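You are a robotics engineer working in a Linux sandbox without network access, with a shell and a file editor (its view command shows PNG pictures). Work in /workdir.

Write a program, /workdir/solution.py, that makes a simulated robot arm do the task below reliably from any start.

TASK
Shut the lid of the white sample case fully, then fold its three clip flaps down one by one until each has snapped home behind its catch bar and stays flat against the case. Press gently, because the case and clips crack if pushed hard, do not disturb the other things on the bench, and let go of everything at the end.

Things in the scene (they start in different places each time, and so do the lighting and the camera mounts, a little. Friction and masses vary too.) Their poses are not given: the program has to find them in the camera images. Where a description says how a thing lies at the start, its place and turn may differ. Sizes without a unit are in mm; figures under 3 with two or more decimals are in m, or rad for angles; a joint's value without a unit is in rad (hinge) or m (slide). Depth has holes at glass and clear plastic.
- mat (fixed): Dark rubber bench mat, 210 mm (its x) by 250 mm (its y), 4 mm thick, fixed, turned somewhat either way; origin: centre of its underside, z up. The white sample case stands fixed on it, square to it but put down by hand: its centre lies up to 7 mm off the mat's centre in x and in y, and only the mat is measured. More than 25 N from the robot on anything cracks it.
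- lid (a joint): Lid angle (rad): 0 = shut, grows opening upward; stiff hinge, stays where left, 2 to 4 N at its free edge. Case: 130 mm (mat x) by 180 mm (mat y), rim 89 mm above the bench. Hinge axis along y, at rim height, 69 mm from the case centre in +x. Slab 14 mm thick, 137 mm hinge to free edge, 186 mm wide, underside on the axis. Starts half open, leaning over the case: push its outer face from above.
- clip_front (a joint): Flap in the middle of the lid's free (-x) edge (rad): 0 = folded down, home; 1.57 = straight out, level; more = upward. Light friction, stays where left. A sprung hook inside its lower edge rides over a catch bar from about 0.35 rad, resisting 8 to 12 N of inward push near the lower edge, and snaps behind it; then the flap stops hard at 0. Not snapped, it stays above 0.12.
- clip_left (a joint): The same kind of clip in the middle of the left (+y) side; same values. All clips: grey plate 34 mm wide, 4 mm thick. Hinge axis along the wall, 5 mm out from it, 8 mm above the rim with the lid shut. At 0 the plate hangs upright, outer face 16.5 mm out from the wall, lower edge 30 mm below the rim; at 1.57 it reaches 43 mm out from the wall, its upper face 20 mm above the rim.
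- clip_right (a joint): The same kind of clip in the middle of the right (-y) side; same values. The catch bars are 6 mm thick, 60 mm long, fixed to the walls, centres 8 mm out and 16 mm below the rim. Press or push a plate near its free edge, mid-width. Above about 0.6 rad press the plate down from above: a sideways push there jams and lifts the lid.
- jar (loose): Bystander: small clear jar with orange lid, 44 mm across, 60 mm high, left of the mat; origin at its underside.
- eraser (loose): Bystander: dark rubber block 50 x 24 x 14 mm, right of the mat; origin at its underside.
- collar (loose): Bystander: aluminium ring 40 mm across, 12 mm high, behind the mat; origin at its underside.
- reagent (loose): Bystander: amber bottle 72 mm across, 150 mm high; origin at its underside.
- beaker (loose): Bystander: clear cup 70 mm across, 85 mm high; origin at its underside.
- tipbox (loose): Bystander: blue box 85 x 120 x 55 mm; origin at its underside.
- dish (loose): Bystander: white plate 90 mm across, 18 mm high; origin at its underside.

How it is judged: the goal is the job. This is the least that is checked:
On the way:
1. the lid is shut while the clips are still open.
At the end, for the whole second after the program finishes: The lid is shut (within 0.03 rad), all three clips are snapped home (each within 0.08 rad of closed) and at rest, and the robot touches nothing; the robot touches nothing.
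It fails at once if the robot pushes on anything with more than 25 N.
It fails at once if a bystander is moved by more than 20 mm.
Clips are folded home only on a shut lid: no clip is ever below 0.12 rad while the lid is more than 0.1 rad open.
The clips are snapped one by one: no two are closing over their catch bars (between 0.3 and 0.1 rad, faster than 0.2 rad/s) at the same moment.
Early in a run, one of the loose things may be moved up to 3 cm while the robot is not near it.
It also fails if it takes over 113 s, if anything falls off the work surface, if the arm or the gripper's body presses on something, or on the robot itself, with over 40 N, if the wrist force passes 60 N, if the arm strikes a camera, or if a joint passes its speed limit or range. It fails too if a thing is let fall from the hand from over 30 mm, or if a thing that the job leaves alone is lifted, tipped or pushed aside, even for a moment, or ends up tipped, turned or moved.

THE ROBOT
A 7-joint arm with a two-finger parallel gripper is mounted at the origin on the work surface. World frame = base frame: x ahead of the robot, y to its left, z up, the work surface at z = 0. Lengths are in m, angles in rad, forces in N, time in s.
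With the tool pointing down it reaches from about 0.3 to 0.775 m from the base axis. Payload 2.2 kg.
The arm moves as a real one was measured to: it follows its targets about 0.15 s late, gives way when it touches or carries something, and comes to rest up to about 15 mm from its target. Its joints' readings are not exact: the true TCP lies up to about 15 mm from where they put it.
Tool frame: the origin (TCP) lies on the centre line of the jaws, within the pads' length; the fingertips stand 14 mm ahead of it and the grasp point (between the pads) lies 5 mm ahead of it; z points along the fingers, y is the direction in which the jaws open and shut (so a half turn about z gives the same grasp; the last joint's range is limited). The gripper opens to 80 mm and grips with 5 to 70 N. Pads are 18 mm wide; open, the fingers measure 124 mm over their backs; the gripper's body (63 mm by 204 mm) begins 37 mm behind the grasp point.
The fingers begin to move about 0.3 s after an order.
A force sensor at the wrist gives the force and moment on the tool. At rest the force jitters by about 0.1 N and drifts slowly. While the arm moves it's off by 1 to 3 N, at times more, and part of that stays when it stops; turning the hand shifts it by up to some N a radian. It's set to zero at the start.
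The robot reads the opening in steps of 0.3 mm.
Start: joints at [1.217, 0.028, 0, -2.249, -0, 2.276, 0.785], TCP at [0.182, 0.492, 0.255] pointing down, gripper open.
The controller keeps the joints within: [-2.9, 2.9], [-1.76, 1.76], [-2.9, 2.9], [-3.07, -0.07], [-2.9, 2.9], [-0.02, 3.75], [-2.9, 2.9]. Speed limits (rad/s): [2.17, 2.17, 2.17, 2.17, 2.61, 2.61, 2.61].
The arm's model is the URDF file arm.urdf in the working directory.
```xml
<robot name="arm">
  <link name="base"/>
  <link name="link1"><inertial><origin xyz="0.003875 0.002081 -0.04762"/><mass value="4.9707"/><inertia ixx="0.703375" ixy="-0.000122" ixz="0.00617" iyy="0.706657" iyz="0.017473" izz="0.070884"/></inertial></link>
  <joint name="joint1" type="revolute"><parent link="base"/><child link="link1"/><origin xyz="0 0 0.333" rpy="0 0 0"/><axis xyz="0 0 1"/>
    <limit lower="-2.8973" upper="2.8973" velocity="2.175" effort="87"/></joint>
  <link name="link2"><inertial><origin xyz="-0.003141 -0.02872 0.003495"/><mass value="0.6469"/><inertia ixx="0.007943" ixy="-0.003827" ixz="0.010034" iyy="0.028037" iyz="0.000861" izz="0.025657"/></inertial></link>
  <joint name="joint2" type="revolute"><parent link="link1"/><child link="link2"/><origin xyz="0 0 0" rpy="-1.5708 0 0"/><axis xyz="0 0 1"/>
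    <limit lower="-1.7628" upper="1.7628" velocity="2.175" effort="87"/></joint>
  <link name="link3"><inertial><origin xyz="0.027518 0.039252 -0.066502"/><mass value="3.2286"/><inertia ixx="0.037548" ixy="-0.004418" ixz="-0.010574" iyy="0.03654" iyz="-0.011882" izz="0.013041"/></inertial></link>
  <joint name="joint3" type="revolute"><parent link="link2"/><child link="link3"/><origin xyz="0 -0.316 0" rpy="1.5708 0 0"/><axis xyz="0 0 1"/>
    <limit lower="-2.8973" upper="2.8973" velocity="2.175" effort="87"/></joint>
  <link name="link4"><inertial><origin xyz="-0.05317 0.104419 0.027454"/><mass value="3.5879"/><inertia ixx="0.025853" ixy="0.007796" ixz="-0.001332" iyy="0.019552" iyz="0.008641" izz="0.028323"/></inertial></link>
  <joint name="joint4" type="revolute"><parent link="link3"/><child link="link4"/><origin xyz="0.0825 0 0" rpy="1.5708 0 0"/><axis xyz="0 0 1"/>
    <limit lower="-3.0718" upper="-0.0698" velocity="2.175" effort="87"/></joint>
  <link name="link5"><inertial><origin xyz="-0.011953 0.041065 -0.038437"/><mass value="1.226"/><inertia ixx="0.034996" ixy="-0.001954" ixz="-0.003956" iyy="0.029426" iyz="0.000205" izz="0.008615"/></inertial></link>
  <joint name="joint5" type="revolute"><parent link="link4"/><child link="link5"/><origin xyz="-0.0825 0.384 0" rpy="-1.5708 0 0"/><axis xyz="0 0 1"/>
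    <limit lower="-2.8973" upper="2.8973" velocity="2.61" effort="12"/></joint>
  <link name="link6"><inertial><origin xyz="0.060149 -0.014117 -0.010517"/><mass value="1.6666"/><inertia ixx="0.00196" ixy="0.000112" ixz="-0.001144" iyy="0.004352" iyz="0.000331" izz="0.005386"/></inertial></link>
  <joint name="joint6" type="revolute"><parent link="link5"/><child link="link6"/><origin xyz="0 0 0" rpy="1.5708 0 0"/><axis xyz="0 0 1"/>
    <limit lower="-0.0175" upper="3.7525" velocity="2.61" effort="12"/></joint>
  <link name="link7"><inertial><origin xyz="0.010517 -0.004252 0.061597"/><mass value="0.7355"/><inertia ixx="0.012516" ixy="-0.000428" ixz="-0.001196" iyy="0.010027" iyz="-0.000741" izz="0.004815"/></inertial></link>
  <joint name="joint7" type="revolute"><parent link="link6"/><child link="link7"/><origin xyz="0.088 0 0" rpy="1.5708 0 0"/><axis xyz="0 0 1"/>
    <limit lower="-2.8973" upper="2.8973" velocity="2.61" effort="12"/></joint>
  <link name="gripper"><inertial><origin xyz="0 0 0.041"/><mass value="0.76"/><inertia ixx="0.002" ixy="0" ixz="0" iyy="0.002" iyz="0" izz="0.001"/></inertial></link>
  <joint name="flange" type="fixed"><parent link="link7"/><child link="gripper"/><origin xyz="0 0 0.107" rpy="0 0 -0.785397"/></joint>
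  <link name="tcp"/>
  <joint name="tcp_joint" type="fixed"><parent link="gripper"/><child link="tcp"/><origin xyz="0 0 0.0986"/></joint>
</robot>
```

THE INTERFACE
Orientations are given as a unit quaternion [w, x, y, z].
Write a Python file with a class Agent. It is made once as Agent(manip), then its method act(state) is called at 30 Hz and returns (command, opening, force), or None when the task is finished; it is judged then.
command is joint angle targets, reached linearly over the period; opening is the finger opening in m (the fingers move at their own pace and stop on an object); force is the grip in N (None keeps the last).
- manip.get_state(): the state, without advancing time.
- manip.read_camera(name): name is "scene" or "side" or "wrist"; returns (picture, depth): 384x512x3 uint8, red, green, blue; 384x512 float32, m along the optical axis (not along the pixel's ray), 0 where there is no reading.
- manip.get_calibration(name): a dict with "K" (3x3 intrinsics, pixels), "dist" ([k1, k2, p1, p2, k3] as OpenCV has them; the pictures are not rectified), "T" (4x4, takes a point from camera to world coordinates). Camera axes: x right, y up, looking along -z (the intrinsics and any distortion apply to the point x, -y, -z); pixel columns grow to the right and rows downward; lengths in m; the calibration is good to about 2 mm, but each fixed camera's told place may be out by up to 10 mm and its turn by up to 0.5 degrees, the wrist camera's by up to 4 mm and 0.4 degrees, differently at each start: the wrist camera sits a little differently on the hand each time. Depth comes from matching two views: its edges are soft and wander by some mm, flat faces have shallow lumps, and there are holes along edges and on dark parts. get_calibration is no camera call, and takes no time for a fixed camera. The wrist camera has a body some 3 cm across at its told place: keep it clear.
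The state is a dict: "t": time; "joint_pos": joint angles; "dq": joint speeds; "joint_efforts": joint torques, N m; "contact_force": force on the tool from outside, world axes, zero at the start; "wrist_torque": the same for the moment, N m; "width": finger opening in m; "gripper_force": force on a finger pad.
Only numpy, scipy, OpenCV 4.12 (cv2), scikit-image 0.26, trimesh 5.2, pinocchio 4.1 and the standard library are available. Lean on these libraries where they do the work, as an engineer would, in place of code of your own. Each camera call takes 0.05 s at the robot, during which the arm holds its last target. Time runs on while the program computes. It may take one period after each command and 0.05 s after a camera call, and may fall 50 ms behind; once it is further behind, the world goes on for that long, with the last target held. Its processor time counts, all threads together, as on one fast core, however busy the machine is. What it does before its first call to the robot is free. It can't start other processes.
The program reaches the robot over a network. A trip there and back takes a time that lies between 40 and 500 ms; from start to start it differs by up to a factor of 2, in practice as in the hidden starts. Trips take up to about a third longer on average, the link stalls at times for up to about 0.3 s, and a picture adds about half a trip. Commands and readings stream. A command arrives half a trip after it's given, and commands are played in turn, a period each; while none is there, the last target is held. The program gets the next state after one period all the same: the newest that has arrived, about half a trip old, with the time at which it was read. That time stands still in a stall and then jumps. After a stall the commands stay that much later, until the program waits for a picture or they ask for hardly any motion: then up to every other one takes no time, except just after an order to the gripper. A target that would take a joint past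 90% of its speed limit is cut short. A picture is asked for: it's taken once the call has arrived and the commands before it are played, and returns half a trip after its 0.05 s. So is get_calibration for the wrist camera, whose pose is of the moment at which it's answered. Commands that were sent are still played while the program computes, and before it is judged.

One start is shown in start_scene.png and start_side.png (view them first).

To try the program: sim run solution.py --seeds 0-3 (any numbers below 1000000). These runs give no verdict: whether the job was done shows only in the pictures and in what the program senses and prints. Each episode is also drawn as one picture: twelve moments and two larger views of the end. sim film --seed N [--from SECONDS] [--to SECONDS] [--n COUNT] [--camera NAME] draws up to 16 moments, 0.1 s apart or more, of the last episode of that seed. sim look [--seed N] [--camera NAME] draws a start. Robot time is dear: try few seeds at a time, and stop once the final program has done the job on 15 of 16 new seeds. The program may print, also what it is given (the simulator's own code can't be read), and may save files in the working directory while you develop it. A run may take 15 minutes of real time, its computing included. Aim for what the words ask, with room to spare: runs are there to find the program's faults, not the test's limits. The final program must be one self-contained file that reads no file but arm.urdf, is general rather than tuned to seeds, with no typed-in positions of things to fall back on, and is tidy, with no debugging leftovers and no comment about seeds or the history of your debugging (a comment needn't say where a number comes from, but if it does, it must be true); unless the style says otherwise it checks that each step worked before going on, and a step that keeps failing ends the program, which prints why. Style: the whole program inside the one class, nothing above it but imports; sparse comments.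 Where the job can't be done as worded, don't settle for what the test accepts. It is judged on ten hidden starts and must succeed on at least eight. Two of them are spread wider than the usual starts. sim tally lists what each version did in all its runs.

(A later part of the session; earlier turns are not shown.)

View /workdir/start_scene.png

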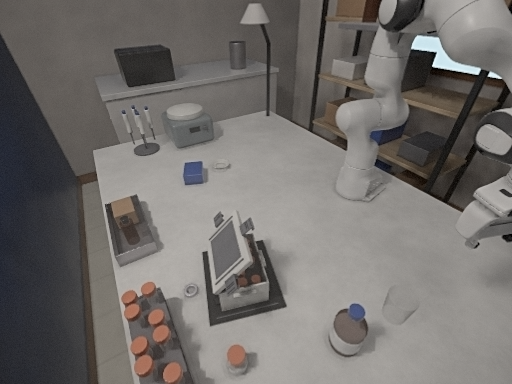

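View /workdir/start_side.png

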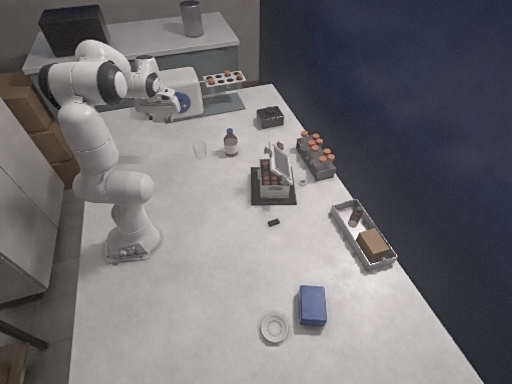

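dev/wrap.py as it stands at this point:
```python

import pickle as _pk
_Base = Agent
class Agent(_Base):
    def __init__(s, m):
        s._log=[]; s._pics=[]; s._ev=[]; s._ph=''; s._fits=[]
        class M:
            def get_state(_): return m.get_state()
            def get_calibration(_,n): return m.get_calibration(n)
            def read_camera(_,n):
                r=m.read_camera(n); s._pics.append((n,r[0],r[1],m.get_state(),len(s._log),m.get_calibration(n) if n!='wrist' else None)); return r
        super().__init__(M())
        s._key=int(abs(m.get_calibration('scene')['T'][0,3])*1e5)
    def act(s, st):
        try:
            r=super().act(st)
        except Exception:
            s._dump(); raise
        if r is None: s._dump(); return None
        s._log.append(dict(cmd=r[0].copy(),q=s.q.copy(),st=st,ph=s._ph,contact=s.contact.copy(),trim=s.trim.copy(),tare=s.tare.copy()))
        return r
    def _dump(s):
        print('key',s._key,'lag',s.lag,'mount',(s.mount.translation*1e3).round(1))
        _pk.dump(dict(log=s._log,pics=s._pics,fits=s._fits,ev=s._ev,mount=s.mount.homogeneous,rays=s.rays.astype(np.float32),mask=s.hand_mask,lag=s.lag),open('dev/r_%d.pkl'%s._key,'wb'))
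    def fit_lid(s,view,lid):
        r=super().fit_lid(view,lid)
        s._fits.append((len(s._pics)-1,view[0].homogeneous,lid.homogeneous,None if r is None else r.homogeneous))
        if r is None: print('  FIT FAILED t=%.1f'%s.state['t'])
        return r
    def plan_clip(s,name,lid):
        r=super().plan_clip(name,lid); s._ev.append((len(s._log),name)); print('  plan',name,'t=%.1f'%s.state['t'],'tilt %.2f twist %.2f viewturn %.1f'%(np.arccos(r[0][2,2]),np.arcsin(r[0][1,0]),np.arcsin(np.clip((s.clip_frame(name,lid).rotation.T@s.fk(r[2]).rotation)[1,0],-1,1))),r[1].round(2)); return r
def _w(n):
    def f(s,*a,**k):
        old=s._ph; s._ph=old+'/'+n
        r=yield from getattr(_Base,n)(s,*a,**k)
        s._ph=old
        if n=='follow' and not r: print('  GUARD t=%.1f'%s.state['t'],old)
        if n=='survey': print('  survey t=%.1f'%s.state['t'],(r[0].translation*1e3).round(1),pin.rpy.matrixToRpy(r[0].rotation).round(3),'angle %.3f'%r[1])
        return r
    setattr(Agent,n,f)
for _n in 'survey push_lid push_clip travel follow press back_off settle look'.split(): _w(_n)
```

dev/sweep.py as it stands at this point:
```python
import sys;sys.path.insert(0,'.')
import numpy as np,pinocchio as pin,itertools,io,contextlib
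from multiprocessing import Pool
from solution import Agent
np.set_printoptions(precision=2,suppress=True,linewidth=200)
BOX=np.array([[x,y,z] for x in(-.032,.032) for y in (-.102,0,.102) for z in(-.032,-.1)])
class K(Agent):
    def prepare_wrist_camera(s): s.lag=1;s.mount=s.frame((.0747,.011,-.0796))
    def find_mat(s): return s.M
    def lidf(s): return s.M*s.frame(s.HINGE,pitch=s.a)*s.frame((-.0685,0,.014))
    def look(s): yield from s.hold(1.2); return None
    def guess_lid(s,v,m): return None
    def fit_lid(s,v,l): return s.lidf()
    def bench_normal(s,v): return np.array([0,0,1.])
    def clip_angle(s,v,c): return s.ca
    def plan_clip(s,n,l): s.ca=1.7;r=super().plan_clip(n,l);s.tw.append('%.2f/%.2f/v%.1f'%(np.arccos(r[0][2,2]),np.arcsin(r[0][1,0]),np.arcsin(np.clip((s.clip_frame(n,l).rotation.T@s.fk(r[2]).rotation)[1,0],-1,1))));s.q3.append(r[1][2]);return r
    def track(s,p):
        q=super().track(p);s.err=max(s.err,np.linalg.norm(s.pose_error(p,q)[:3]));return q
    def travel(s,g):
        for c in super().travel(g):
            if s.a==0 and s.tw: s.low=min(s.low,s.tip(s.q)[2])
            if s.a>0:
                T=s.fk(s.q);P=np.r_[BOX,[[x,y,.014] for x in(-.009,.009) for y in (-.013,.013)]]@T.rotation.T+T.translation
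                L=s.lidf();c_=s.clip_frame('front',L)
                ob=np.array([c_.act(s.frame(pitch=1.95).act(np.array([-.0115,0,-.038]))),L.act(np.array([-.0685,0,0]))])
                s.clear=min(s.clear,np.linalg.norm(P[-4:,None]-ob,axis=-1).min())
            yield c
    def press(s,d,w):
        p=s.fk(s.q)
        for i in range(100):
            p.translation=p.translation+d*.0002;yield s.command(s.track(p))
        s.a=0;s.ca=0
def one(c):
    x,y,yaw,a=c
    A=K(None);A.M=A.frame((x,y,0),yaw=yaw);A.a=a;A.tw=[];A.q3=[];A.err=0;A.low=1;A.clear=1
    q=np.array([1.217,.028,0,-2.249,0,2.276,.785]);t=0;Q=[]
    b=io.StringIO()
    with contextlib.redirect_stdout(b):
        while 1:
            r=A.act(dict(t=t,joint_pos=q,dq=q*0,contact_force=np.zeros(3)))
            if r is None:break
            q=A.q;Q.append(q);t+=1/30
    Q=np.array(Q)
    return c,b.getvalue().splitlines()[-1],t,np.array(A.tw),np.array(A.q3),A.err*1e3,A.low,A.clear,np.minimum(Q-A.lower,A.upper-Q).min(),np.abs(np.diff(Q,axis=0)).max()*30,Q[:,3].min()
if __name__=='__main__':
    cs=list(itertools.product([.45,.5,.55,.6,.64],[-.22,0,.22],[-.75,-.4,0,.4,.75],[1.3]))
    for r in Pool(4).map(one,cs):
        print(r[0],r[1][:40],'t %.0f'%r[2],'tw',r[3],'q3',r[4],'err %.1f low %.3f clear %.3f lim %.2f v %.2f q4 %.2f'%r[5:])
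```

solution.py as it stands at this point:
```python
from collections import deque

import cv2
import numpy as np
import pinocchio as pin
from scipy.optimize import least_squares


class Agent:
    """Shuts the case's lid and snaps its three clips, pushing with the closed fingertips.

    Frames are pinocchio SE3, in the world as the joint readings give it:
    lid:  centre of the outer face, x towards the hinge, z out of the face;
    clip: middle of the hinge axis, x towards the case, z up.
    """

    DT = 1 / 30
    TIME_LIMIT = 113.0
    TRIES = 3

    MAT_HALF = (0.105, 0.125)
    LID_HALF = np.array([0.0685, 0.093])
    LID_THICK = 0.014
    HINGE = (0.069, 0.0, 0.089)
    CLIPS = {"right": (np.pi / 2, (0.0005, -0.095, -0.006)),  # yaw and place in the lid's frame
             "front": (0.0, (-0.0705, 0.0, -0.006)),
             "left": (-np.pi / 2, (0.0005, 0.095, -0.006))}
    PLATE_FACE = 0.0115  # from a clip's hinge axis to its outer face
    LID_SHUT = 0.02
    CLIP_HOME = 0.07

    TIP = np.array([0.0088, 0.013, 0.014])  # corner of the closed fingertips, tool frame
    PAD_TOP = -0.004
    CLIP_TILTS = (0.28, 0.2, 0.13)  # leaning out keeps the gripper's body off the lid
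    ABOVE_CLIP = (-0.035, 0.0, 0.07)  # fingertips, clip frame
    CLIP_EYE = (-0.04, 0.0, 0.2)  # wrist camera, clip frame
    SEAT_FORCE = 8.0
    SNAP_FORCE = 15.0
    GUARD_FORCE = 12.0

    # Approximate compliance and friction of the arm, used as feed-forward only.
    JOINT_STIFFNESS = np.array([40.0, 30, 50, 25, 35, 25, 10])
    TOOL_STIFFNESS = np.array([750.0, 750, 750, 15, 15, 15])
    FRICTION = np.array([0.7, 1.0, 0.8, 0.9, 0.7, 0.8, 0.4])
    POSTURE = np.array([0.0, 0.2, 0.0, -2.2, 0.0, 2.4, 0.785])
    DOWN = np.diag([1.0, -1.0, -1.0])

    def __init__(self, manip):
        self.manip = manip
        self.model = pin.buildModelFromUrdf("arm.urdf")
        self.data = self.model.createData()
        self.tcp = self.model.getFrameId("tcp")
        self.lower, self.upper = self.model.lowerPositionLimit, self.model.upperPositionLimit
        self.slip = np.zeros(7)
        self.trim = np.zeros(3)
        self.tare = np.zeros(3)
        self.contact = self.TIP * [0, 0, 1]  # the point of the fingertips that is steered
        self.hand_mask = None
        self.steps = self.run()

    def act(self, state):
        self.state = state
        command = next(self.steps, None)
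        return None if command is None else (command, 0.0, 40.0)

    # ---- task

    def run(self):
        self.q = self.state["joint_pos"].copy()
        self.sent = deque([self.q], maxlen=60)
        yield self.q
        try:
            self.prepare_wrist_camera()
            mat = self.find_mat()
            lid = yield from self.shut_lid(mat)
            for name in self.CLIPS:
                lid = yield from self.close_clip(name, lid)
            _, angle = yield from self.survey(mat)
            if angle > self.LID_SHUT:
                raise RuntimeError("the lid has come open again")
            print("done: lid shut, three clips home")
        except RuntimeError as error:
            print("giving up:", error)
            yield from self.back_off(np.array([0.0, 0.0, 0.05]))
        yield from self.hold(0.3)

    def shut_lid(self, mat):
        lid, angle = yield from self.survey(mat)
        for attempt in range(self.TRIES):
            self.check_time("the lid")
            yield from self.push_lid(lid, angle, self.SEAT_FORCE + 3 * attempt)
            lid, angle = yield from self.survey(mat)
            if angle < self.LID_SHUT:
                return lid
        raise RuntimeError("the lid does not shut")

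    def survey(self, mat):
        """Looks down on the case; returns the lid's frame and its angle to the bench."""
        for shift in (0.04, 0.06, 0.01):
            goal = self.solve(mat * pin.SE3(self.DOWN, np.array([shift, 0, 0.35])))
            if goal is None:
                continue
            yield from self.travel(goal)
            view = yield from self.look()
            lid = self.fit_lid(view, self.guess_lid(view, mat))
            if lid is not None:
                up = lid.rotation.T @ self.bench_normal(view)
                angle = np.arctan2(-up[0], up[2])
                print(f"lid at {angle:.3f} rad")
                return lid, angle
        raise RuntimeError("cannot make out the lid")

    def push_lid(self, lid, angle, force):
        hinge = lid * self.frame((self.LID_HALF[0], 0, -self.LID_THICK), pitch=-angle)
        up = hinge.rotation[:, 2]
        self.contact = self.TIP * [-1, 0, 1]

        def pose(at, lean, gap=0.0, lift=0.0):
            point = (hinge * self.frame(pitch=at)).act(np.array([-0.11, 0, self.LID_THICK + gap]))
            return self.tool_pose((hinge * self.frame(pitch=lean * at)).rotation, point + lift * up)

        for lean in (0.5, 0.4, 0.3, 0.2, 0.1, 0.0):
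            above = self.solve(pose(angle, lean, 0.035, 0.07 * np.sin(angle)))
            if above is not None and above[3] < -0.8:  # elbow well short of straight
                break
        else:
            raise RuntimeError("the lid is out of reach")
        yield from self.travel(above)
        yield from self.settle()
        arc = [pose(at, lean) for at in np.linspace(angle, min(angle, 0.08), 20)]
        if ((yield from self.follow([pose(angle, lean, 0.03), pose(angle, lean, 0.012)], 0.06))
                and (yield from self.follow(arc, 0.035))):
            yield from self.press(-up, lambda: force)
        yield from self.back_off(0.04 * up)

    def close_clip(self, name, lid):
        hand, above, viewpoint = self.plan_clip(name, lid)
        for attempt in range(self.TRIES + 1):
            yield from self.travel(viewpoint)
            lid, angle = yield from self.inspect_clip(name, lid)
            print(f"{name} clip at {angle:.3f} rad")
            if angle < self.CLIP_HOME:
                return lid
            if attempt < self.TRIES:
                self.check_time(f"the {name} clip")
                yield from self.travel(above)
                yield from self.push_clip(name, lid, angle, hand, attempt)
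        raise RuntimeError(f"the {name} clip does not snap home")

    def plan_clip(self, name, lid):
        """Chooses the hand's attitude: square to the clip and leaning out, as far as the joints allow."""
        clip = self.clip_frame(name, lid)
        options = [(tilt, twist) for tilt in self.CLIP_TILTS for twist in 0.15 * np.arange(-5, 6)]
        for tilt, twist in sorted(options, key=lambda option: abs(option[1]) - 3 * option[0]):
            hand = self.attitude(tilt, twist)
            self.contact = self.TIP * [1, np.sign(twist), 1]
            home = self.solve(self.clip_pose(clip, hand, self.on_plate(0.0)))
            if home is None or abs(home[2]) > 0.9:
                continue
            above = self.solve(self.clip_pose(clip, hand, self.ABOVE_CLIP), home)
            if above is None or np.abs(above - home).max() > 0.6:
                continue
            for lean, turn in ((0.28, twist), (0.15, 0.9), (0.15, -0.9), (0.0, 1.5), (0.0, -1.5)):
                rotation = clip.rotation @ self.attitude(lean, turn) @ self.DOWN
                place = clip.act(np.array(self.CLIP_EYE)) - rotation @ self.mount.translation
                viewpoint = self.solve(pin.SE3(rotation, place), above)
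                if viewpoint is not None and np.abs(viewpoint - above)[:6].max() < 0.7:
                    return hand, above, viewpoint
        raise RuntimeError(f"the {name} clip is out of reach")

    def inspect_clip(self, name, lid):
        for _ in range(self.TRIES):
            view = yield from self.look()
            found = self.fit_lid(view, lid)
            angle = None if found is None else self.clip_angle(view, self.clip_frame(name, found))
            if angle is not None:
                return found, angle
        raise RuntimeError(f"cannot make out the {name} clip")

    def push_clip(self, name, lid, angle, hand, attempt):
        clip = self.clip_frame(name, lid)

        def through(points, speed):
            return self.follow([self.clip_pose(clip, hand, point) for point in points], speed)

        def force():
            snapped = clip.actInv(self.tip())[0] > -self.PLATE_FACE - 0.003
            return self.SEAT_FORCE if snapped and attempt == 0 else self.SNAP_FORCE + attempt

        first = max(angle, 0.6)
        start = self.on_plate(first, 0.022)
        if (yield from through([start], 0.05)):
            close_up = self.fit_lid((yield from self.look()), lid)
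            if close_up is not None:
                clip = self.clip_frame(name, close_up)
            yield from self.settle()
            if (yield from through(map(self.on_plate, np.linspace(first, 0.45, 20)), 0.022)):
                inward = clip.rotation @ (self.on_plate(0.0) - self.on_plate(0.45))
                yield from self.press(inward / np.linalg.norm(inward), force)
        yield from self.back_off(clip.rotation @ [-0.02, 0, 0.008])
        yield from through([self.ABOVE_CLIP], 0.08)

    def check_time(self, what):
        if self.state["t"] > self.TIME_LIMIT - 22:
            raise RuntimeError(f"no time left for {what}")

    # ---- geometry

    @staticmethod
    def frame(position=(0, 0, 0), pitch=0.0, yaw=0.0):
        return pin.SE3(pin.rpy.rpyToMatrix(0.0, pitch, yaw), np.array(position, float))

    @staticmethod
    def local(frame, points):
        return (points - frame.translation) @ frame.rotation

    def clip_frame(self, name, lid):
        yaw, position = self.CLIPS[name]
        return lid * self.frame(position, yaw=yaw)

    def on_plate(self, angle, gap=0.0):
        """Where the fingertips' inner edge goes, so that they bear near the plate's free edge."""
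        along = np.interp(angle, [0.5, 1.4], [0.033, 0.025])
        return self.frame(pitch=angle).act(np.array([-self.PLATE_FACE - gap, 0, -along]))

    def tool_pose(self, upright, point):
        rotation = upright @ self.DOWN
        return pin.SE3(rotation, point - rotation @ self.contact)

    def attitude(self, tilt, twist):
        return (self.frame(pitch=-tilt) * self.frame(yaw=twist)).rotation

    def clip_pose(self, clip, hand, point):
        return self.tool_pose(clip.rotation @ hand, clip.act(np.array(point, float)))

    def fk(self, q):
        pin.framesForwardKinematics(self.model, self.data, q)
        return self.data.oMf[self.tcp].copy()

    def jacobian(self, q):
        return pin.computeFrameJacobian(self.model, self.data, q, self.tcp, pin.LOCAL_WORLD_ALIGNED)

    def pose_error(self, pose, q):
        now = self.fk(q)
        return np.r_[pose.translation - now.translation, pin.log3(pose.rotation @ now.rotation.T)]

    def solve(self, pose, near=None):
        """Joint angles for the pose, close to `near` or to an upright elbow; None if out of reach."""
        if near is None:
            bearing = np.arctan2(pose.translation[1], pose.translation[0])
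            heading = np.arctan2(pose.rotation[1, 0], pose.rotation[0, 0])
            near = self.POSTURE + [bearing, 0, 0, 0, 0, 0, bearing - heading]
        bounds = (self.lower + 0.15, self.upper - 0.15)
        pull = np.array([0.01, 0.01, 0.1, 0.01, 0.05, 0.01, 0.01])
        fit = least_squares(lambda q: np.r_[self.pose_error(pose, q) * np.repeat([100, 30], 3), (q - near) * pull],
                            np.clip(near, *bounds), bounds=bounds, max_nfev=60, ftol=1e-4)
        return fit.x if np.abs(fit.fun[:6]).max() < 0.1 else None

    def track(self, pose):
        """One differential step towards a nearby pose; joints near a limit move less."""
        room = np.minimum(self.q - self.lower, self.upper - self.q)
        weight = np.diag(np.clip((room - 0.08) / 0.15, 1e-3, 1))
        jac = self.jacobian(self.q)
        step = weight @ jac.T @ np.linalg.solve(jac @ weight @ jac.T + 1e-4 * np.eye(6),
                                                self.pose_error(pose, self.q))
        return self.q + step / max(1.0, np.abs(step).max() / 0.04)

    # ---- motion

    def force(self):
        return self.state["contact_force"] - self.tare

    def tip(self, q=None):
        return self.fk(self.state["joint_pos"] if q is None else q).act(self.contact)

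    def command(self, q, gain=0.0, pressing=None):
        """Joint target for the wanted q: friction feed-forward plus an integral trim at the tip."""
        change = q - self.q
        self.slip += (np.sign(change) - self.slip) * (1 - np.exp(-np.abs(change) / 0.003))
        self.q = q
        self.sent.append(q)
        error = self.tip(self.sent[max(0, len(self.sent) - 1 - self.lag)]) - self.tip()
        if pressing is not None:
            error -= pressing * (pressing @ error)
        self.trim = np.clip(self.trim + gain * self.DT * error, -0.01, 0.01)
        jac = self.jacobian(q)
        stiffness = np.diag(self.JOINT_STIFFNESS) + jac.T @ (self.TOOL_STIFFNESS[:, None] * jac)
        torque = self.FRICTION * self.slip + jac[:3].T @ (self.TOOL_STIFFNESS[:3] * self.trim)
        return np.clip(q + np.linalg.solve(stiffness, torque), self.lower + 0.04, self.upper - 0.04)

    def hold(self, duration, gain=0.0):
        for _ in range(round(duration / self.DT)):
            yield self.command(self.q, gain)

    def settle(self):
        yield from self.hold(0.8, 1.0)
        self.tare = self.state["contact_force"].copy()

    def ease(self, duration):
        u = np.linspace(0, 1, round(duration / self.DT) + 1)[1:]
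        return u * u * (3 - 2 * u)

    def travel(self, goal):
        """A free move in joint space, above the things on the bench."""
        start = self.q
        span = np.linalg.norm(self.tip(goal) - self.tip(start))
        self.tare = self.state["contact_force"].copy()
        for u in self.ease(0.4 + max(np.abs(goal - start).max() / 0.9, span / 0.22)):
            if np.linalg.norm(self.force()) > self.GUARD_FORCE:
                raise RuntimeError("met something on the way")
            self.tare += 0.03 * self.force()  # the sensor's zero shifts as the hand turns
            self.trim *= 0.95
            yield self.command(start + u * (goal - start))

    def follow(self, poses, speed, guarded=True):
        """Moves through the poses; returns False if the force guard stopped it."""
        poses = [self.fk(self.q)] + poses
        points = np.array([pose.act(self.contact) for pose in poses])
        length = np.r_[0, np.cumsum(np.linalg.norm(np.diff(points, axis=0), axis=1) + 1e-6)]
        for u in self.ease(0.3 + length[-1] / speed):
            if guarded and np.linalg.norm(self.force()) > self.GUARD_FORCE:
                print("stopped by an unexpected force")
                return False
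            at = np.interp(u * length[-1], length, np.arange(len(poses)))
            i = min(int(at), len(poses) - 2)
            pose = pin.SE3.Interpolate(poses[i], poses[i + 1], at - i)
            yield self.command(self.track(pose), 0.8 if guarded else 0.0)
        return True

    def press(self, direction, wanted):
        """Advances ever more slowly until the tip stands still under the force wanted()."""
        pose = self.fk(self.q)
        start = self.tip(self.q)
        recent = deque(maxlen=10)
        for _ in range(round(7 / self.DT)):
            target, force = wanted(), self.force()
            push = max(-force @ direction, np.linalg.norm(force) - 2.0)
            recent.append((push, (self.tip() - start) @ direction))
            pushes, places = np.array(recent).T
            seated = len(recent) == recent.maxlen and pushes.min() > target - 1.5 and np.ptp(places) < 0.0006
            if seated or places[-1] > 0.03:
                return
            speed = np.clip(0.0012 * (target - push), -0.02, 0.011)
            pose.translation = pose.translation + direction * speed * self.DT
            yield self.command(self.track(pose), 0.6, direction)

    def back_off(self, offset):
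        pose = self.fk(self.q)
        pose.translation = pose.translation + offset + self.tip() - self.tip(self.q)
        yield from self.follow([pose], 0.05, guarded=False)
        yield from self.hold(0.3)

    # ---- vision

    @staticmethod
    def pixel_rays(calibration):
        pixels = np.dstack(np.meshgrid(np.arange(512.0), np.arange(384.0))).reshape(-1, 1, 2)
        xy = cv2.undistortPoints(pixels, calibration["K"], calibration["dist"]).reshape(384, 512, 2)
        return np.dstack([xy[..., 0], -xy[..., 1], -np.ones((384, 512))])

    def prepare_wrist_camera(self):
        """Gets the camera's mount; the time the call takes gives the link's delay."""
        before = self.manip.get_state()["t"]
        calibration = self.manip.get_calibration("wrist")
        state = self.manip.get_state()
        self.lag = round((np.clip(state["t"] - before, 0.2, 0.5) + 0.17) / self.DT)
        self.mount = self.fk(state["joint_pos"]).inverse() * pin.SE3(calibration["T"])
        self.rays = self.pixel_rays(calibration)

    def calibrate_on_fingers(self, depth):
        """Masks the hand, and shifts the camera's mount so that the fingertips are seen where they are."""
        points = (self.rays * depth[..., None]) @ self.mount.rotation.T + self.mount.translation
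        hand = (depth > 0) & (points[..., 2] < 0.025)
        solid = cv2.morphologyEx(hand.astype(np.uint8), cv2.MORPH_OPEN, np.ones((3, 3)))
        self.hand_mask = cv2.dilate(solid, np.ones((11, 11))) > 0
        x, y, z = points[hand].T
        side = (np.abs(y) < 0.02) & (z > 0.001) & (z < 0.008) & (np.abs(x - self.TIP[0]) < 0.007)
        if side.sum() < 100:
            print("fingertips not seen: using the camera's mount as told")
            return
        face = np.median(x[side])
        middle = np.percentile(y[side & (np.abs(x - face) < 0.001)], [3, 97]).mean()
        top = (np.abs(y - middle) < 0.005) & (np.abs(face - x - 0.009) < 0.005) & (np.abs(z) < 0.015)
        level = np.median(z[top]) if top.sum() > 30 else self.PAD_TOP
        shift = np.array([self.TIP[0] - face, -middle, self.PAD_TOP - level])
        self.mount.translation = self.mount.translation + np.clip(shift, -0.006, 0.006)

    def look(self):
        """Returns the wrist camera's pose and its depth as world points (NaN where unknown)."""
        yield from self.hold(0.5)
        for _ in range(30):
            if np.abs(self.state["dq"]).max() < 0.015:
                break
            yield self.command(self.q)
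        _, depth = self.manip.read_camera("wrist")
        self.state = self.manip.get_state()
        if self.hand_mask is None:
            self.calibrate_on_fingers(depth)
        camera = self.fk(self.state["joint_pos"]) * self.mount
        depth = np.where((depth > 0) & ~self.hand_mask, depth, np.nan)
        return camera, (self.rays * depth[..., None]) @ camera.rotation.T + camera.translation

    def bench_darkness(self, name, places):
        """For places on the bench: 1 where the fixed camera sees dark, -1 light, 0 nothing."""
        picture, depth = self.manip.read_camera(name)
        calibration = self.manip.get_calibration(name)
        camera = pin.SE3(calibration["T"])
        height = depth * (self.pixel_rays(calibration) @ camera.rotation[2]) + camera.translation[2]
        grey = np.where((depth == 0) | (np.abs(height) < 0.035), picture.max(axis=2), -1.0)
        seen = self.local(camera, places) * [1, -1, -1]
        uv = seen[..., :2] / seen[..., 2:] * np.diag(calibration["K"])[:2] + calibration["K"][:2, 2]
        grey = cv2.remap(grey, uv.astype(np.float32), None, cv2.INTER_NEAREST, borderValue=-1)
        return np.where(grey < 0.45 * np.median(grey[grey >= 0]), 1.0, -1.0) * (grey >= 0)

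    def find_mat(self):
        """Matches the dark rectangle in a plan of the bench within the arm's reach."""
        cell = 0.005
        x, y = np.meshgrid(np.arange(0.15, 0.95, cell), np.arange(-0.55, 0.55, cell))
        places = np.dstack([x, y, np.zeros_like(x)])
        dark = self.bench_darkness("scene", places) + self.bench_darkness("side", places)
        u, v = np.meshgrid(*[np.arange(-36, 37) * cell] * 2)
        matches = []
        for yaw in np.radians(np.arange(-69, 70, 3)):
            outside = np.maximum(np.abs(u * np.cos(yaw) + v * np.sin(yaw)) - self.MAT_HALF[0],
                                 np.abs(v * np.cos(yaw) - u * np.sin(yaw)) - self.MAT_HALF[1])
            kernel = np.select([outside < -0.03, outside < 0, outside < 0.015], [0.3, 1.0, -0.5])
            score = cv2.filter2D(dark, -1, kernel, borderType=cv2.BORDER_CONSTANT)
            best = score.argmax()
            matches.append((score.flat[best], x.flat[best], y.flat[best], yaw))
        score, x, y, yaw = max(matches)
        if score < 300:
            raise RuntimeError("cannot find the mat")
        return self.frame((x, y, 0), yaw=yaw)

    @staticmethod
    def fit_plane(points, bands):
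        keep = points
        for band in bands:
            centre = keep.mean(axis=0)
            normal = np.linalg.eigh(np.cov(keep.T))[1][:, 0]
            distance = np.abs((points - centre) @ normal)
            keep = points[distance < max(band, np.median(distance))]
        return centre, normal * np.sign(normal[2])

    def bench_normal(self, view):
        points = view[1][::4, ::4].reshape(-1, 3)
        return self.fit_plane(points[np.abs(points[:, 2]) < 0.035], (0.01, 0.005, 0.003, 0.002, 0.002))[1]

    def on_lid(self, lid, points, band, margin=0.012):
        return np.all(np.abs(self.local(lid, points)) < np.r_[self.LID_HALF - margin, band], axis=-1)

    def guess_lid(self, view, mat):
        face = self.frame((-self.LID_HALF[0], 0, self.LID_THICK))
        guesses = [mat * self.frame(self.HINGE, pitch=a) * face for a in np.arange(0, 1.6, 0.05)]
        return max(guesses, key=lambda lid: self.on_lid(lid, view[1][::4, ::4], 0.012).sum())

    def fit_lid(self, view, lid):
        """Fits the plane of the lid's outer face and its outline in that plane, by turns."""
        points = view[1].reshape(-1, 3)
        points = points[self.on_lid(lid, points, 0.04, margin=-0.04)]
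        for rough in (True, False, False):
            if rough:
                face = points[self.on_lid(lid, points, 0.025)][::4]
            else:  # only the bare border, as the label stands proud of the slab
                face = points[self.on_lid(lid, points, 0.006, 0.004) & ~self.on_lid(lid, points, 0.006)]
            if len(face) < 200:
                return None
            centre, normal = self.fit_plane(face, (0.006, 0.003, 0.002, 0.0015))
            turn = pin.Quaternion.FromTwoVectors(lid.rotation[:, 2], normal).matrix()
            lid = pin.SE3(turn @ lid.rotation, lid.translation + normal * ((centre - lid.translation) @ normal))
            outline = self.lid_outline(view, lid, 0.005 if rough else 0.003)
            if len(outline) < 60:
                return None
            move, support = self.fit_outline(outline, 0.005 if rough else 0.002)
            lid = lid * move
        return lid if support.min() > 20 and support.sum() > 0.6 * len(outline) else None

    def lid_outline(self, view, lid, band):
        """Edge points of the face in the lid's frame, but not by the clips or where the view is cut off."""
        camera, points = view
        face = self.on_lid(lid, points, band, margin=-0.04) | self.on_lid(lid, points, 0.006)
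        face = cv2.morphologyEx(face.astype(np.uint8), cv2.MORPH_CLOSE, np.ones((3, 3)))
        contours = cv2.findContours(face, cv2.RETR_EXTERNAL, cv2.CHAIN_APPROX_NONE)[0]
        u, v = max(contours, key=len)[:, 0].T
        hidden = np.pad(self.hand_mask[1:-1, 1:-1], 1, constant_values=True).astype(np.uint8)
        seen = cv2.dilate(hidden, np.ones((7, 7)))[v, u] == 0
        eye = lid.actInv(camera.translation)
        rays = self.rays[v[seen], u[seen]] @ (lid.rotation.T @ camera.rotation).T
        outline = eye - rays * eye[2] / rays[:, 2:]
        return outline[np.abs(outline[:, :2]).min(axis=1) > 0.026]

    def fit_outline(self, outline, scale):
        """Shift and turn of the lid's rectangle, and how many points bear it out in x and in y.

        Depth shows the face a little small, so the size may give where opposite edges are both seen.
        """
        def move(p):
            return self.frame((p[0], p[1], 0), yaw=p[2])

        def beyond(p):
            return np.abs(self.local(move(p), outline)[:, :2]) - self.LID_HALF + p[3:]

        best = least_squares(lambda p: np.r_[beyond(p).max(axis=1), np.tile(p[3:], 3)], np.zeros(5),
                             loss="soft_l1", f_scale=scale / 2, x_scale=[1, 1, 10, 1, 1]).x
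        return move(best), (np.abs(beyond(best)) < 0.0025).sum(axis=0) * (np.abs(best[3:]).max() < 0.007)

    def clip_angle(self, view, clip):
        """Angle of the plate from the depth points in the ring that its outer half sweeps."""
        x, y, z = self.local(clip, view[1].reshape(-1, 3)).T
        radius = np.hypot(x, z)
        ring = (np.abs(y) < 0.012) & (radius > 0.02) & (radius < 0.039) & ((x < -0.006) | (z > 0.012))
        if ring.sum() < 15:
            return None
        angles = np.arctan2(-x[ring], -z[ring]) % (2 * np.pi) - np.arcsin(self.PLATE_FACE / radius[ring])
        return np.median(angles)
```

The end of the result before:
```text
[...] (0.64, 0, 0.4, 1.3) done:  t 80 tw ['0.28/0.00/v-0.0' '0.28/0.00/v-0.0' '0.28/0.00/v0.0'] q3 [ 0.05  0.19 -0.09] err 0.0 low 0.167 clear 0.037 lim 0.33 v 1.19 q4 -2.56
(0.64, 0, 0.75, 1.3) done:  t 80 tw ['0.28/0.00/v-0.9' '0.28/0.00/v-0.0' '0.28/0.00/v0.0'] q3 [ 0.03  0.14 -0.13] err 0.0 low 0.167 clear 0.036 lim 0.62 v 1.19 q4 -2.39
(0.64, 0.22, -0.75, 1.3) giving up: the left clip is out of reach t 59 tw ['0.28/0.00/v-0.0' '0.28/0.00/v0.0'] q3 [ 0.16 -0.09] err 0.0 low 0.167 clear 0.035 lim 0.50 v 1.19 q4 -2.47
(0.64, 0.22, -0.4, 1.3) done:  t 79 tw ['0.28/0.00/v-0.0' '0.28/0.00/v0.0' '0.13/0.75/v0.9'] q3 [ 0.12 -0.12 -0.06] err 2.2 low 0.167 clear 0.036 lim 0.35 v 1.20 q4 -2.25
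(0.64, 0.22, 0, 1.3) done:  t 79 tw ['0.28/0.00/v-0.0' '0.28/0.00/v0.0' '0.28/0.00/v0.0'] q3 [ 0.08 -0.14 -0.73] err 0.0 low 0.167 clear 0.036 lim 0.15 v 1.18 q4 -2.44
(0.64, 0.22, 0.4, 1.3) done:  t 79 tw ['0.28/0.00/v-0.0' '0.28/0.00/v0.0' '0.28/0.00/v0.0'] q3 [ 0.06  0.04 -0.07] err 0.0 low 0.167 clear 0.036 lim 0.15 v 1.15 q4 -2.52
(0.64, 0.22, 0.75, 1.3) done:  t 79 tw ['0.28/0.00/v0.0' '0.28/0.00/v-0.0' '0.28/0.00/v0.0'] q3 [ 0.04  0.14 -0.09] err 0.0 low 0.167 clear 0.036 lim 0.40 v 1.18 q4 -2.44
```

```bash
cd /workdir; python - <<'E'
s=open('solution.py').read()
a=s.index('    def plan_clip(');b=s.index('    def inspect_clip(')
s=s[:a]+'''    def plan_clip(self, name, lid):
        """Chooses the hand's attitude: square to the clip and leaning out, as far as the joints allow."""
        clip = self.clip_frame(name, lid)
        options = [(abs(twist) - 3 * tilt, tilt, twist) for tilt in self.CLIP_TILTS for twist in 0.15 * np.arange(-5, 6)]
        least, plan = np.inf, None
        for cost, tilt, twist in sorted(options):
            if cost >= least:
                break
            hand = self.attitude(tilt, twist)
            self.contact = self.TIP * [1, np.sign(twist), 1]
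            above = self.solve(self.clip_pose(clip, hand, self.ABOVE_CLIP))
            if above is None or (cost := cost + 0.6 * abs(above[2])) >= least:  # joint 3 swings the elbow out
                continue
            stroke = np.r_[np.linspace(self.ABOVE_CLIP, self.on_plate(0.6), 20),
                           np.linspace(self.on_plate(0.6), self.on_plate(-0.4), 10)]
            if self.can_track(above, [self.clip_pose(clip, hand, point) for point in stroke]):
                viewpoint = self.plan_view(clip, twist, above)
                if viewpoint is not None:
                    least, plan = cost, (hand, self.contact, above, viewpoint)
        if plan is None:
            raise RuntimeError(f"the {name} clip is out of reach")
        return plan

    def plan_view(self, clip, twist, above):
        for tilt, turn in ((0.28, twist), (0.15, 0.9), (0.15, -0.9), (0.0, 1.5), (0.0, -1.5)):
            rotation = clip.rotation @ self.attitude(tilt, turn) @ self.DOWN
            place = clip.act(np.array(self.CLIP_EYE)) - rotation @ self.mount.translation
            viewpoint = self.solve(pin.SE3(rotation, place), above)
            if viewpoint is not None and np.abs(viewpoint - above)[:6].max() < 0.6:
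                return viewpoint
        return None

'''+s[b:]
s=s.replace("hand, above, viewpoint = self.plan_clip","hand, self.contact, above, viewpoint = self.plan_clip")
a=s.index('    def track(');b=s.index('    # ---- motion')
s=s[:a]+'''    def track(self, pose, q):
        """One differential step towards a nearby pose; joints near a limit move less."""
        weight = np.diag(np.clip((np.minimum(q - self.lower, self.upper - q) - 0.08) / 0.15, 1e-3, 1))
        jac = self.jacobian(q)
        step = weight @ jac.T @ np.linalg.solve(jac @ weight @ jac.T + 1e-4 * np.eye(6), self.pose_error(pose, q))
        return q + step / max(1.0, np.abs(step).max() / 0.04)

    def can_track(self, q, poses):
        for pose in poses:
            q = self.track(pose, q)
            if np.abs(self.pose_error(pose, q)).max() > 0.001:
                return False
        return True

'''+s[b:]
s=s.replace("self.track(pose), ","self.track(pose, self.q), ")
s=s.replace('''        """A free move in joint space, above the things on the bench."""
        start = self.q
        span = np.linalg.norm(self.tip(goal) - self.tip(start))
''','''        """A free move in joint space, with the tip kept from sagging below the straight line."""
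        start = self.q
        here, there = self.tip(start), self.tip(goal)
        span = np.linalg.norm(there - here)
''').replace('''            yield self.command(start + u * (goal - start))
''','''            q = start + u * (goal - start)
            sag = max(0.0, (here + u * (there - here) - self.tip(q))[2])
            rise = self.jacobian(q)[2]
            yield self.command(q + sag * rise / (rise @ rise))
''')
open('solution.py','w').write(s)
s=open('dev/sweep.py').read()
s=s.replace("s.fk(r[2])","s.fk(r[3])").replace("s.q3.append(r[1][2])","s.q3.append(r[2][2])").replace("""    def track(s,p):
        q=super().track(p);s.err=max(s.err,np.linalg.norm(s.pose_error(p,q)[:3]));return q""","""    def track(s,p,q0):
        q=super().track(p,q0)
        if q0 is s.q: s.err=max(s.err,np.linalg.norm(s.pose_error(p,q)[:3]))
        return q""").replace("s.track(p))","s.track(p,s.q))").replace("s.ca=1.7;r=super().plan_clip(n,l);","s.ca=1.7;t=time.process_time();r=super().plan_clip(n,l);s.cpu=max(s.cpu,time.process_time()-t);").replace("itertools,","itertools,time,").replace("A.err=0;","A.err=0;A.cpu=0;").replace("Q[:,3].min()","Q[:,3].min(),A.cpu").replace("q4 %.2f'","q4 %.2f cpu %.1f'")
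open('dev/sweep.py','w').write(s)
s=open('dev/wrap.py').read()
s=s.replace("s.fk(r[2])","s.fk(r[3])").replace("r[1].round(2)); return","r[2].round(2)); return")
open('dev/wrap.py','w').write(s)
E
OMP_NUM_THREADS=1 python dev/sweep.py | sed 's/lid shut, three clips home//;s/0.28\/0.00\/v-*0.0/-/g'
```

```text
(0.45, -0.22, -0.75, 1.3) done:  t 83 tw ['-' '0.13/0.00/v-0.9' '0.28/0.45/v0.5'] q3 [ 0.01  0.01 -0.03] err 0.0 low 0.167 clear 0.037 lim 0.17 v 1.23 q4 -2.82 cpu 0.2
(0.45, -0.22, -0.4, 1.3) done:  t 83 tw ['-' '0.20/0.00/v0.9' '0.28/0.15/v0.2'] q3 [ 0.02 -0.01 -0.08] err 0.1 low 0.167 clear 0.037 lim 0.09 v 1.20 q4 -2.92 cpu 0.0
(0.45, -0.22, 0, 1.3) done:  t 82 tw ['-' '0.20/0.00/v-0.0' '-'] q3 [ 0.02 -0.03  0.  ] err 0.1 low 0.167 clear 0.037 lim 0.08 v 1.21 q4 -2.92 cpu 0.0
(0.45, -0.22, 0.4, 1.3) done:  t 80 tw ['-' '-' '-'] q3 [ 0.02 -0.02  0.05] err 0.1 low 0.167 clear 0.036 lim 0.20 v 1.20 q4 -2.79 cpu 0.0
(0.45, -0.22, 0.75, 1.3) done:  t 83 tw ['-' '-' '0.13/0.00/v-0.9'] q3 [0.01 0.01 0.02] err 0.1 low 0.167 clear 0.035 lim 0.20 v 1.23 q4 -2.87 cpu 0.1
(0.45, 0, -0.75, 1.3) done:  t 79 tw ['-' '-' '0.28/0.75/v0.8'] q3 [-0.06  0.07 -0.02] err 0.1 low 0.167 clear 0.036 lim 0.08 v 1.22 q4 -2.92 cpu 0.1
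(0.45, 0, -0.4, 1.3) done:  t 82 tw ['-' '0.20/0.15/v-0.9' '0.28/0.45/v0.5'] q3 [-0.02 -0.73 -0.18] err 0.0 low 0.167 clear 0.037 lim 0.13 v 1.23 q4 -2.92 cpu 0.2
(0.45, 0, 0, 1.3) done:  t 83 tw ['-' '0.20/0.00/v-0.9' '0.28/0.30/v0.3'] q3 [ 0.01 -1.33 -0.01] err 0.0 low 0.167 clear 0.037 lim 0.11 v 1.24 q4 -2.92 cpu 0.2
(0.45, 0, 0.4, 1.3) done:  t 83 tw ['-' '0.20/-0.15/v0.9' '0.28/0.15/v0.2'] q3 [0.02 0.73 0.01] err 0.0 low 0.167 clear 0.037 lim 0.11 v 1.24 q4 -2.92 cpu 0.2
(0.45, 0, 0.75, 1.3) done:  t 80 tw ['-' '-' '-'] q3 [ 0.02 -0.07  0.06] err 13.6 low 0.167 clear 0.036 lim 0.07 v 1.22 q4 -2.92 cpu 0.0
(0.45, 0.22, -0.75, 1.3) done:  t 81 tw ['0.13/0.00/v0.9' '-' '0.28/0.75/v0.8'] q3 [-0.02 -0.01 -0.53] err 0.1 low 0.167 clear 0.035 lim 0.09 v 1.23 q4 -2.87 cpu 0.2
(0.45, 0.22, -0.4, 1.3) done:  t 78 tw ['-' '-' '0.28/0.75/v0.8'] q3 [-0.05  0.02 -0.02] err 0.1 low 0.167 clear 0.036 lim 0.15 v 1.21 q4 -2.86 cpu 0.1
(0.45, 0.22, 0, 1.3) done:  t 78 tw ['-' '0.20/0.00/v0.0' '0.28/0.45/v0.5'] q3 [-0.    0.03 -0.11] err 0.1 low 0.167 clear 0.037 lim 0.13 v 1.20 q4 -2.92 cpu 0.1
(0.45, 0.22, 0.4, 1.3) done:  t 81 tw ['-' '0.20/0.00/v-0.9' '0.28/0.30/v0.3'] q3 [ 0.02  0.01 -0.03] err 0.1 low 0.167 clear 0.037 lim 0.15 v 1.22 q4 -2.89 cpu 0.1
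(0.45, 0.22, 0.75, 1.3) done:  t 81 tw ['-' '0.13/0.00/v0.9' '0.28/0.00/v0.9'] q3 [ 0.03 -0.01 -0.09] err 0.0 low 0.167 clear 0.037 lim 0.08 v 1.18 q4 -2.84 cpu 0.1
(0.5, -0.22, -0.75, 1.3) done:  t 80 tw ['-' '-' '0.28/0.30/v0.3'] q3 [ 0.02  0.03 -0.22] err 0.1 low 0.167 clear 0.037 lim 0.13 v 1.19 q4 -2.84 cpu 0.0
(0.5, -0.22, -0.4, 1.3) done:  t 81 tw ['-' '-' '0.28/0.15/v0.2'] q3 [ 0.03 -0.   -0.03] err 0.0 low 0.167 clear 0.037 lim 0.11 v 1.16 q4 -2.92 cpu 0.0
(0.5, -0.22, 0, 1.3) done:  t 81 tw ['-' '-' '-'] q3 [ 0.03 -0.03 -0.02] err 0.1 low 0.167 clear 0.037 lim 0.15 v 1.20 q4 -2.85 cpu 0.0
(0.5, -0.22, 0.4, 1.3) done:  t 81 tw ['-' '-' '-'] q3 [0.02 0.   0.01] err 0.0 low 0.167 clear 0.036 lim 0.34 v 1.21 q4 -2.64 cpu 0.0
(0.5, -0.22, 0.75, 1.3) done:  t 80 tw ['-' '-' '0.28/0.15/v0.1'] q3 [0.01 0.02 0.04] err 0.1 low 0.167 clear 0.035 lim 0.18 v 1.18 q4 -2.89 cpu 0.0
(0.5, 0, -0.75, 1.3) done:  t 79 tw ['-' '-' '0.28/0.60/v0.6'] q3 [-0.03  0.03 -0.19] err 0.0 low 0.167 clear 0.036 lim 0.14 v 1.21 q4 -2.79 cpu 0.1
(0.5, 0, -0.4, 1.3) done:  t 82 tw ['-' '0.20/0.15/v-0.9' '0.28/0.45/v0.5'] q3 [ 0.    0.03 -0.03] err 0.1 low 0.167 clear 0.037 lim 0.12 v 1.23 q4 -2.82 cpu 0.1
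(0.5, 0, 0, 1.3) done:  t 82 tw ['-' '0.20/0.00/v-0.9' '0.28/0.15/v0.2'] q3 [ 0.02  0.   -0.24] err 0.0 low 0.167 clear 0.037 lim 0.12 v 1.22 q4 -2.90 cpu 0.1
(0.5, 0, 0.4, 1.3) done:  t 82 tw ['-' '0.20/-0.15/v0.9' '-'] q3 [ 0.02 -0.03 -0.  ] err 0.1 low 0.167 clear 0.037 lim 0.08 v 1.23 q4 -2.82 cpu 0.1
(0.5, 0, 0.75, 1.3) done:  t 80 tw ['-' '-' '-'] q3 [ 0.02 -0.03  0.03] err 0.0 low 0.167 clear 0.036 lim 0.17 v 1.21 q4 -2.81 cpu 0.0
(0.5, 0.22, -0.75, 1.3) done:  t 77 tw ['0.28/-0.15/v-0.1' '-' '0.28/0.75/v0.8'] q3 [-0.04 -0.02 -0.43] err 0.1 low 0.167 clear 0.035 lim 0.15 v 1.19 q4 -2.92 cpu 0.2
(0.5, 0.22, -0.4, 1.3) done:  t 78 tw ['-' '-' '0.28/0.60/v0.6'] q3 [-0.01 -0.   -0.22] err 0.0 low 0.167 clear 0.036 lim 0.14 v 1.21 q4 -2.70 cpu 0.1
(0.5, 0.22, 0, 1.3) done:  t 79 tw ['-' '-' '0.28/0.45/v0.5'] q3 [ 0.02  0.03 -0.03] err 0.1 low 0.167 clear 0.037 lim 0.15 v 1.20 q4 -2.80 cpu 0.1
(0.5, 0.22, 0.4, 1.3) done:  t 79 tw ['-' '-' '0.28/0.15/v0.2'] q3 [ 0.03  0.   -0.06] err 0.0 low 0.167 clear 0.037 lim 0.10 v 1.17 q4 -2.92 cpu 0.0
(0.5, 0.22, 0.75, 1.3) done:  t 79 tw ['-' '-' '-'] q3 [ 0.03 -0.03 -0.02] err 0.1 low 0.167 clear 0.037 lim 0.12 v 1.19 q4 -2.88 cpu 0.0
(0.55, -0.22, -0.75, 1.3) done:  t 80 tw ['-' '-' '0.28/0.30/v0.3'] q3 [ 0.04 -0.   -0.16] err 0.0 low 0.167 clear 0.037 lim 0.13 v 1.19 q4 -2.68 cpu 0.0
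(0.55, -0.22, -0.4, 1.3) done:  t 80 tw ['-' '-' '0.28/0.15/v0.2'] q3 [ 0.04  0.   -0.04] err 0.0 low 0.167 clear 0.037 lim 0.14 v 1.16 q4 -2.78 cpu 0.0
(0.55, -0.22, 0, 1.3) done:  t 81 tw ['-' '-' '-'] q3 [ 0.03  0.   -0.03] err 0.0 low 0.167 clear 0.037 lim 0.22 v 1.19 q4 -2.72 cpu 0.0
(0.55, -0.22, 0.4, 1.3) done:  t 81 tw ['-' '-' '-'] q3 [ 0.03  0.02 -0.02] err 0.0 low 0.167 clear 0.036 lim 0.47 v 1.21 q4 -2.52 cpu 0.0
(0.55, -0.22, 0.75, 1.3) done:  t 80 tw ['0.28/0.00/v-0.9' '-' '-'] q3 [0.02 0.03 0.01] err 0.0 low 0.167 clear 0.035 lim 0.36 v 1.20 q4 -2.71 cpu 0.0
(0.55, 0, -0.75, 1.3) done:  t 79 tw ['-' '-' '0.28/0.60/v0.6'] q3 [-0.   0.  -0.1] err 0.0 low 0.167 clear 0.036 lim 0.14 v 1.21 q4 -2.65 cpu 0.1
(0.55, 0, -0.4, 1.3) done:  t 79 tw ['-' '-' '0.28/0.45/v0.5'] q3 [ 0.02  0.03 -0.03] err 0.1 low 0.167 clear 0.037 lim 0.15 v 1.20 q4 -2.80 cpu 0.1
(0.55, 0, 0, 1.3) done:  t 80 tw ['-' '-' '0.28/0.15/v0.2'] q3 [ 0.03  0.   -0.03] err 0.0 low 0.167 clear 0.037 lim 0.11 v 1.16 q4 -2.92 cpu 0.0
(0.55, 0, 0.4, 1.3) done:  t 80 tw ['-' '-' '-'] q3 [ 0.03 -0.03 -0.02] err 0.1 low 0.167 clear 0.037 lim 0.15 v 1.19 q4 -2.84 cpu 0.0
(0.55, 0, 0.75, 1.3) done:  t 80 tw ['-' '-' '-'] q3 [ 0.02 -0.    0.  ] err 0.0 low 0.167 clear 0.036 lim 0.32 v 1.20 q4 -2.66 cpu 0.0
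(0.55, 0.22, -0.75, 1.3) done:  t 78 tw ['-' '-' '0.28/0.75/v0.8'] q3 [-0.01 -0.03 -0.38] err 0.0 low 0.167 clear 0.035 lim 0.15 v 1.20 q4 -2.75 cpu 0.2
(0.55, 0.22, -0.4, 1.3) done:  t 79 tw ['-' '-' '0.28/0.60/v0.6'] q3 [ 0.02 -0.02 -0.08] err 0.0 low 0.167 clear 0.036 lim 0.13 v 1.21 q4 -2.54 cpu 0.1
(0.55, 0.22, 0, 1.3) done:  t 79 tw ['-' '-' '0.28/0.30/v0.3'] q3 [ 0.03 -0.   -0.17] err 0.0 low 0.167 clear 0.037 lim 0.13 v 1.20 q4 -2.68 cpu 0.0
(0.55, 0.22, 0.4, 1.3) done:  t 79 tw ['-' '-' '0.28/0.15/v0.2'] q3 [ 0.04 -0.   -0.04] err 0.0 low 0.167 clear 0.037 lim 0.17 v 1.16 q4 -2.79 cpu 0.0
(0.55, 0.22, 0.75, 1.3) done:  t 79 tw ['-' '-' '-'] q3 [ 0.03  0.   -0.04] err 0.0 low 0.167 clear 0.037 lim 0.21 v 1.18 q4 -2.72 cpu 0.0
(0.6, -0.22, -0.75, 1.3) done:  t 80 tw ['-' '-' '0.28/0.30/v0.3'] q3 [ 0.04 -0.03 -0.1 ] err 0.0 low 0.167 clear 0.037 lim 0.13 v 1.19 q4 -2.53 cpu 0.0
(0.6, -0.22, -0.4, 1.3) done:  t 80 tw ['-' '-' '0.28/0.15/v0.2'] q3 [ 0.04 -0.   -0.04] err 0.0 low 0.167 clear 0.037 lim 0.17 v 1.16 q4 -2.63 cpu 0.0
(0.6, -0.22, 0, 1.3) done:  t 80 tw ['-' '-' '-'] q3 [ 0.04  0.03 -0.05] err 0.0 low 0.167 clear 0.037 lim 0.28 v 1.18 q4 -2.58 cpu 0.0
(0.6, -0.22, 0.4, 1.3) done:  t 81 tw ['0.28/0.00/v-0.9' '-' '-'] q3 [ 0.03  0.04 -0.04] err 0.0 low 0.167 clear 0.036 lim 0.57 v 1.19 q4 -2.39 cpu 0.0
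(0.6, -0.22, 0.75, 1.3) done:  t 81 tw ['0.13/0.00/v-0.9' '-' '-'] q3 [ 0.01  0.05 -0.02] err 0.0 low 0.167 clear 0.034 lim 0.52 v 1.19 q4 -2.55 cpu 0.1
(0.6, 0, -0.75, 1.3) done:  t 80 tw ['-' '-' '0.28/0.60/v0.6'] q3 [ 0.02 -0.03 -0.03] err 0.0 low 0.167 clear 0.037 lim 0.14 v 1.20 q4 -2.50 cpu 0.1
(0.6, 0, -0.4, 1.3) done:  t 80 tw ['-' '-' '0.28/0.30/v0.3'] q3 [ 0.04 -0.01 -0.19] err 0.0 low 0.167 clear 0.037 lim 0.13 v 1.20 q4 -2.65 cpu 0.0
(0.6, 0, 0, 1.3) done:  t 80 tw ['-' '-' '0.28/0.15/v0.2'] q3 [ 0.04 -0.   -0.04] err 0.0 low 0.167 clear 0.037 lim 0.16 v 1.16 q4 -2.76 cpu 0.0
(0.6, 0, 0.4, 1.3) done:  t 80 tw ['-' '-' '-'] q3 [ 0.03  0.01 -0.04] err 0.0 low 0.167 clear 0.037 lim 0.24 v 1.19 q4 -2.69 cpu 0.0
(0.6, 0, 0.75, 1.3) done:  t 80 tw ['-' '-' '-'] q3 [ 0.03  0.03 -0.02] err 0.0 low 0.167 clear 0.037 lim 0.47 v 1.20 q4 -2.51 cpu 0.0
(0.6, 0.22, -0.75, 1.3) done:  t 78 tw ['-' '-' '0.13/0.75/v1.5'] q3 [ 0.02 -0.05 -0.25] err 0.0 low 0.167 clear 0.035 lim 0.15 v 1.19 q4 -2.60 cpu 0.3
(0.6, 0.22, -0.4, 1.3) done:  t 79 tw ['-' '-' '0.28/0.60/v0.6'] q3 [ 0.04 -0.04 -0.03] err 0.0 low 0.167 clear 0.036 lim 0.16 v 1.19 q4 -2.38 cpu 0.1
(0.6, 0.22, 0, 1.3) done:  t 78 tw ['-' '-' '0.28/0.30/v0.3'] q3 [ 0.05 -0.03 -0.04] err 0.0 low 0.167 clear 0.037 lim 0.14 v 1.19 q4 -2.55 cpu 0.0
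(0.6, 0.22, 0.4, 1.3) done:  t 79 tw ['-' '-' '-'] q3 [ 0.04  0.   -0.12] err 0.0 low 0.167 clear 0.037 lim 0.12 v 1.16 q4 -2.64 cpu 0.0
(0.6, 0.22, 0.75, 1.3) done:  t 79 tw ['-' '-' '-'] q3 [ 0.04  0.03 -0.04] err 0.0 low 0.167 clear 0.037 lim 0.31 v 1.18 q4 -2.57 cpu 0.0
(0.64, -0.22, -0.75, 1.3) done:  t 80 tw ['-' '-' '0.28/0.30/v0.3'] q3 [ 0.05 -0.04 -0.04] err 0.0 low 0.167 clear 0.036 lim 0.13 v 1.19 q4 -2.40 cpu 0.1
(0.64, -0.22, -0.4, 1.3) done:  t 80 tw ['-' '-' '-'] q3 [ 0.05 -0.01 -0.23] err 0.0 low 0.167 clear 0.036 lim 0.13 v 1.15 q4 -2.51 cpu 0.0
(0.64, -0.22, 0, 1.3) done:  t 80 tw ['-' '-' '-'] q3 [ 0.04  0.04 -0.05] err 0.0 low 0.167 clear 0.036 lim 0.32 v 1.17 q4 -2.47 cpu 0.0
(0.64, -0.22, 0.4, 1.3) done:  t 80 tw ['0.13/0.00/v-0.9' '-' '-'] q3 [ 0.02  0.05 -0.05] err 0.0 low 0.167 clear 0.036 lim 0.60 v 1.20 q4 -2.28 cpu 0.1
(0.64, -0.22, 0.75, 1.3) giving up: the right clip is out of reac t 23 tw [] q3 [] err 0.0 low 1.000 clear 0.035 lim 0.82 v 0.68 q4 -2.25 cpu 0.0
(0.64, 0, -0.75, 1.3) done:  t 80 tw ['-' '-' '0.28/0.60/v0.6'] q3 [ 0.04 -0.04 -0.03] err 0.0 low 0.167 clear 0.036 lim 0.17 v 1.19 q4 -2.38 cpu 0.1
(0.64, 0, -0.4, 1.3) done:  t 79 tw ['-' '-' '0.28/0.30/v0.3'] q3 [ 0.05 -0.03 -0.1 ] err 0.0 low 0.167 clear 0.037 lim 0.13 v 1.18 q4 -2.52 cpu 0.0
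(0.64, 0, 0, 1.3) done:  t 80 tw ['-' '-' '-'] q3 [ 0.04 -0.   -0.21] err 0.0 low 0.167 clear 0.037 lim 0.13 v 1.16 q4 -2.64 cpu 0.0
(0.64, 0, 0.4, 1.3) done:  t 80 tw ['-' '-' '-'] q3 [ 0.04  0.03 -0.05] err 0.0 low 0.167 clear 0.037 lim 0.31 v 1.18 q4 -2.56 cpu 0.0
(0.64, 0, 0.75, 1.3) done:  t 80 tw ['0.28/0.00/v-0.9' '-' '-'] q3 [ 0.03  0.04 -0.04] err 0.0 low 0.167 clear 0.036 lim 0.57 v 1.19 q4 -2.39 cpu 0.0
(0.64, 0.22, -0.75, 1.3) giving up: the left clip is out of reach t 59 tw ['-' '-'] q3 [ 0.04 -0.05] err 0.0 low 0.167 clear 0.035 lim 0.48 v 1.19 q4 -2.47 cpu 0.0
(0.64, 0.22, -0.4, 1.3) giving up: the left clip is out of reach t 59 tw ['-' '-'] q3 [ 0.05 -0.05] err 0.0 low 0.167 clear 0.036 lim 0.78 v 1.19 q4 -2.25 cpu 0.0
(0.64, 0.22, 0, 1.3) done:  t 78 tw ['-' '-' '0.28/0.30/v0.3'] q3 [ 0.05 -0.04 -0.04] err 0.0 low 0.167 clear 0.036 lim 0.17 v 1.18 q4 -2.44 cpu 0.0
(0.64, 0.22, 0.4, 1.3) done:  t 79 tw ['-' '-' '-'] q3 [ 0.05  0.01 -0.05] err 0.0 low 0.167 clear 0.036 lim 0.14 v 1.16 q4 -2.52 cpu 0.0
(0.64, 0.22, 0.75, 1.3) done:  t 79 tw ['-' '-' '-'] q3 [ 0.04  0.04 -0.05] err 0.0 low 0.167 clear 0.036 lim 0.38 v 1.18 q4 -2.44 cpu 0.0
```

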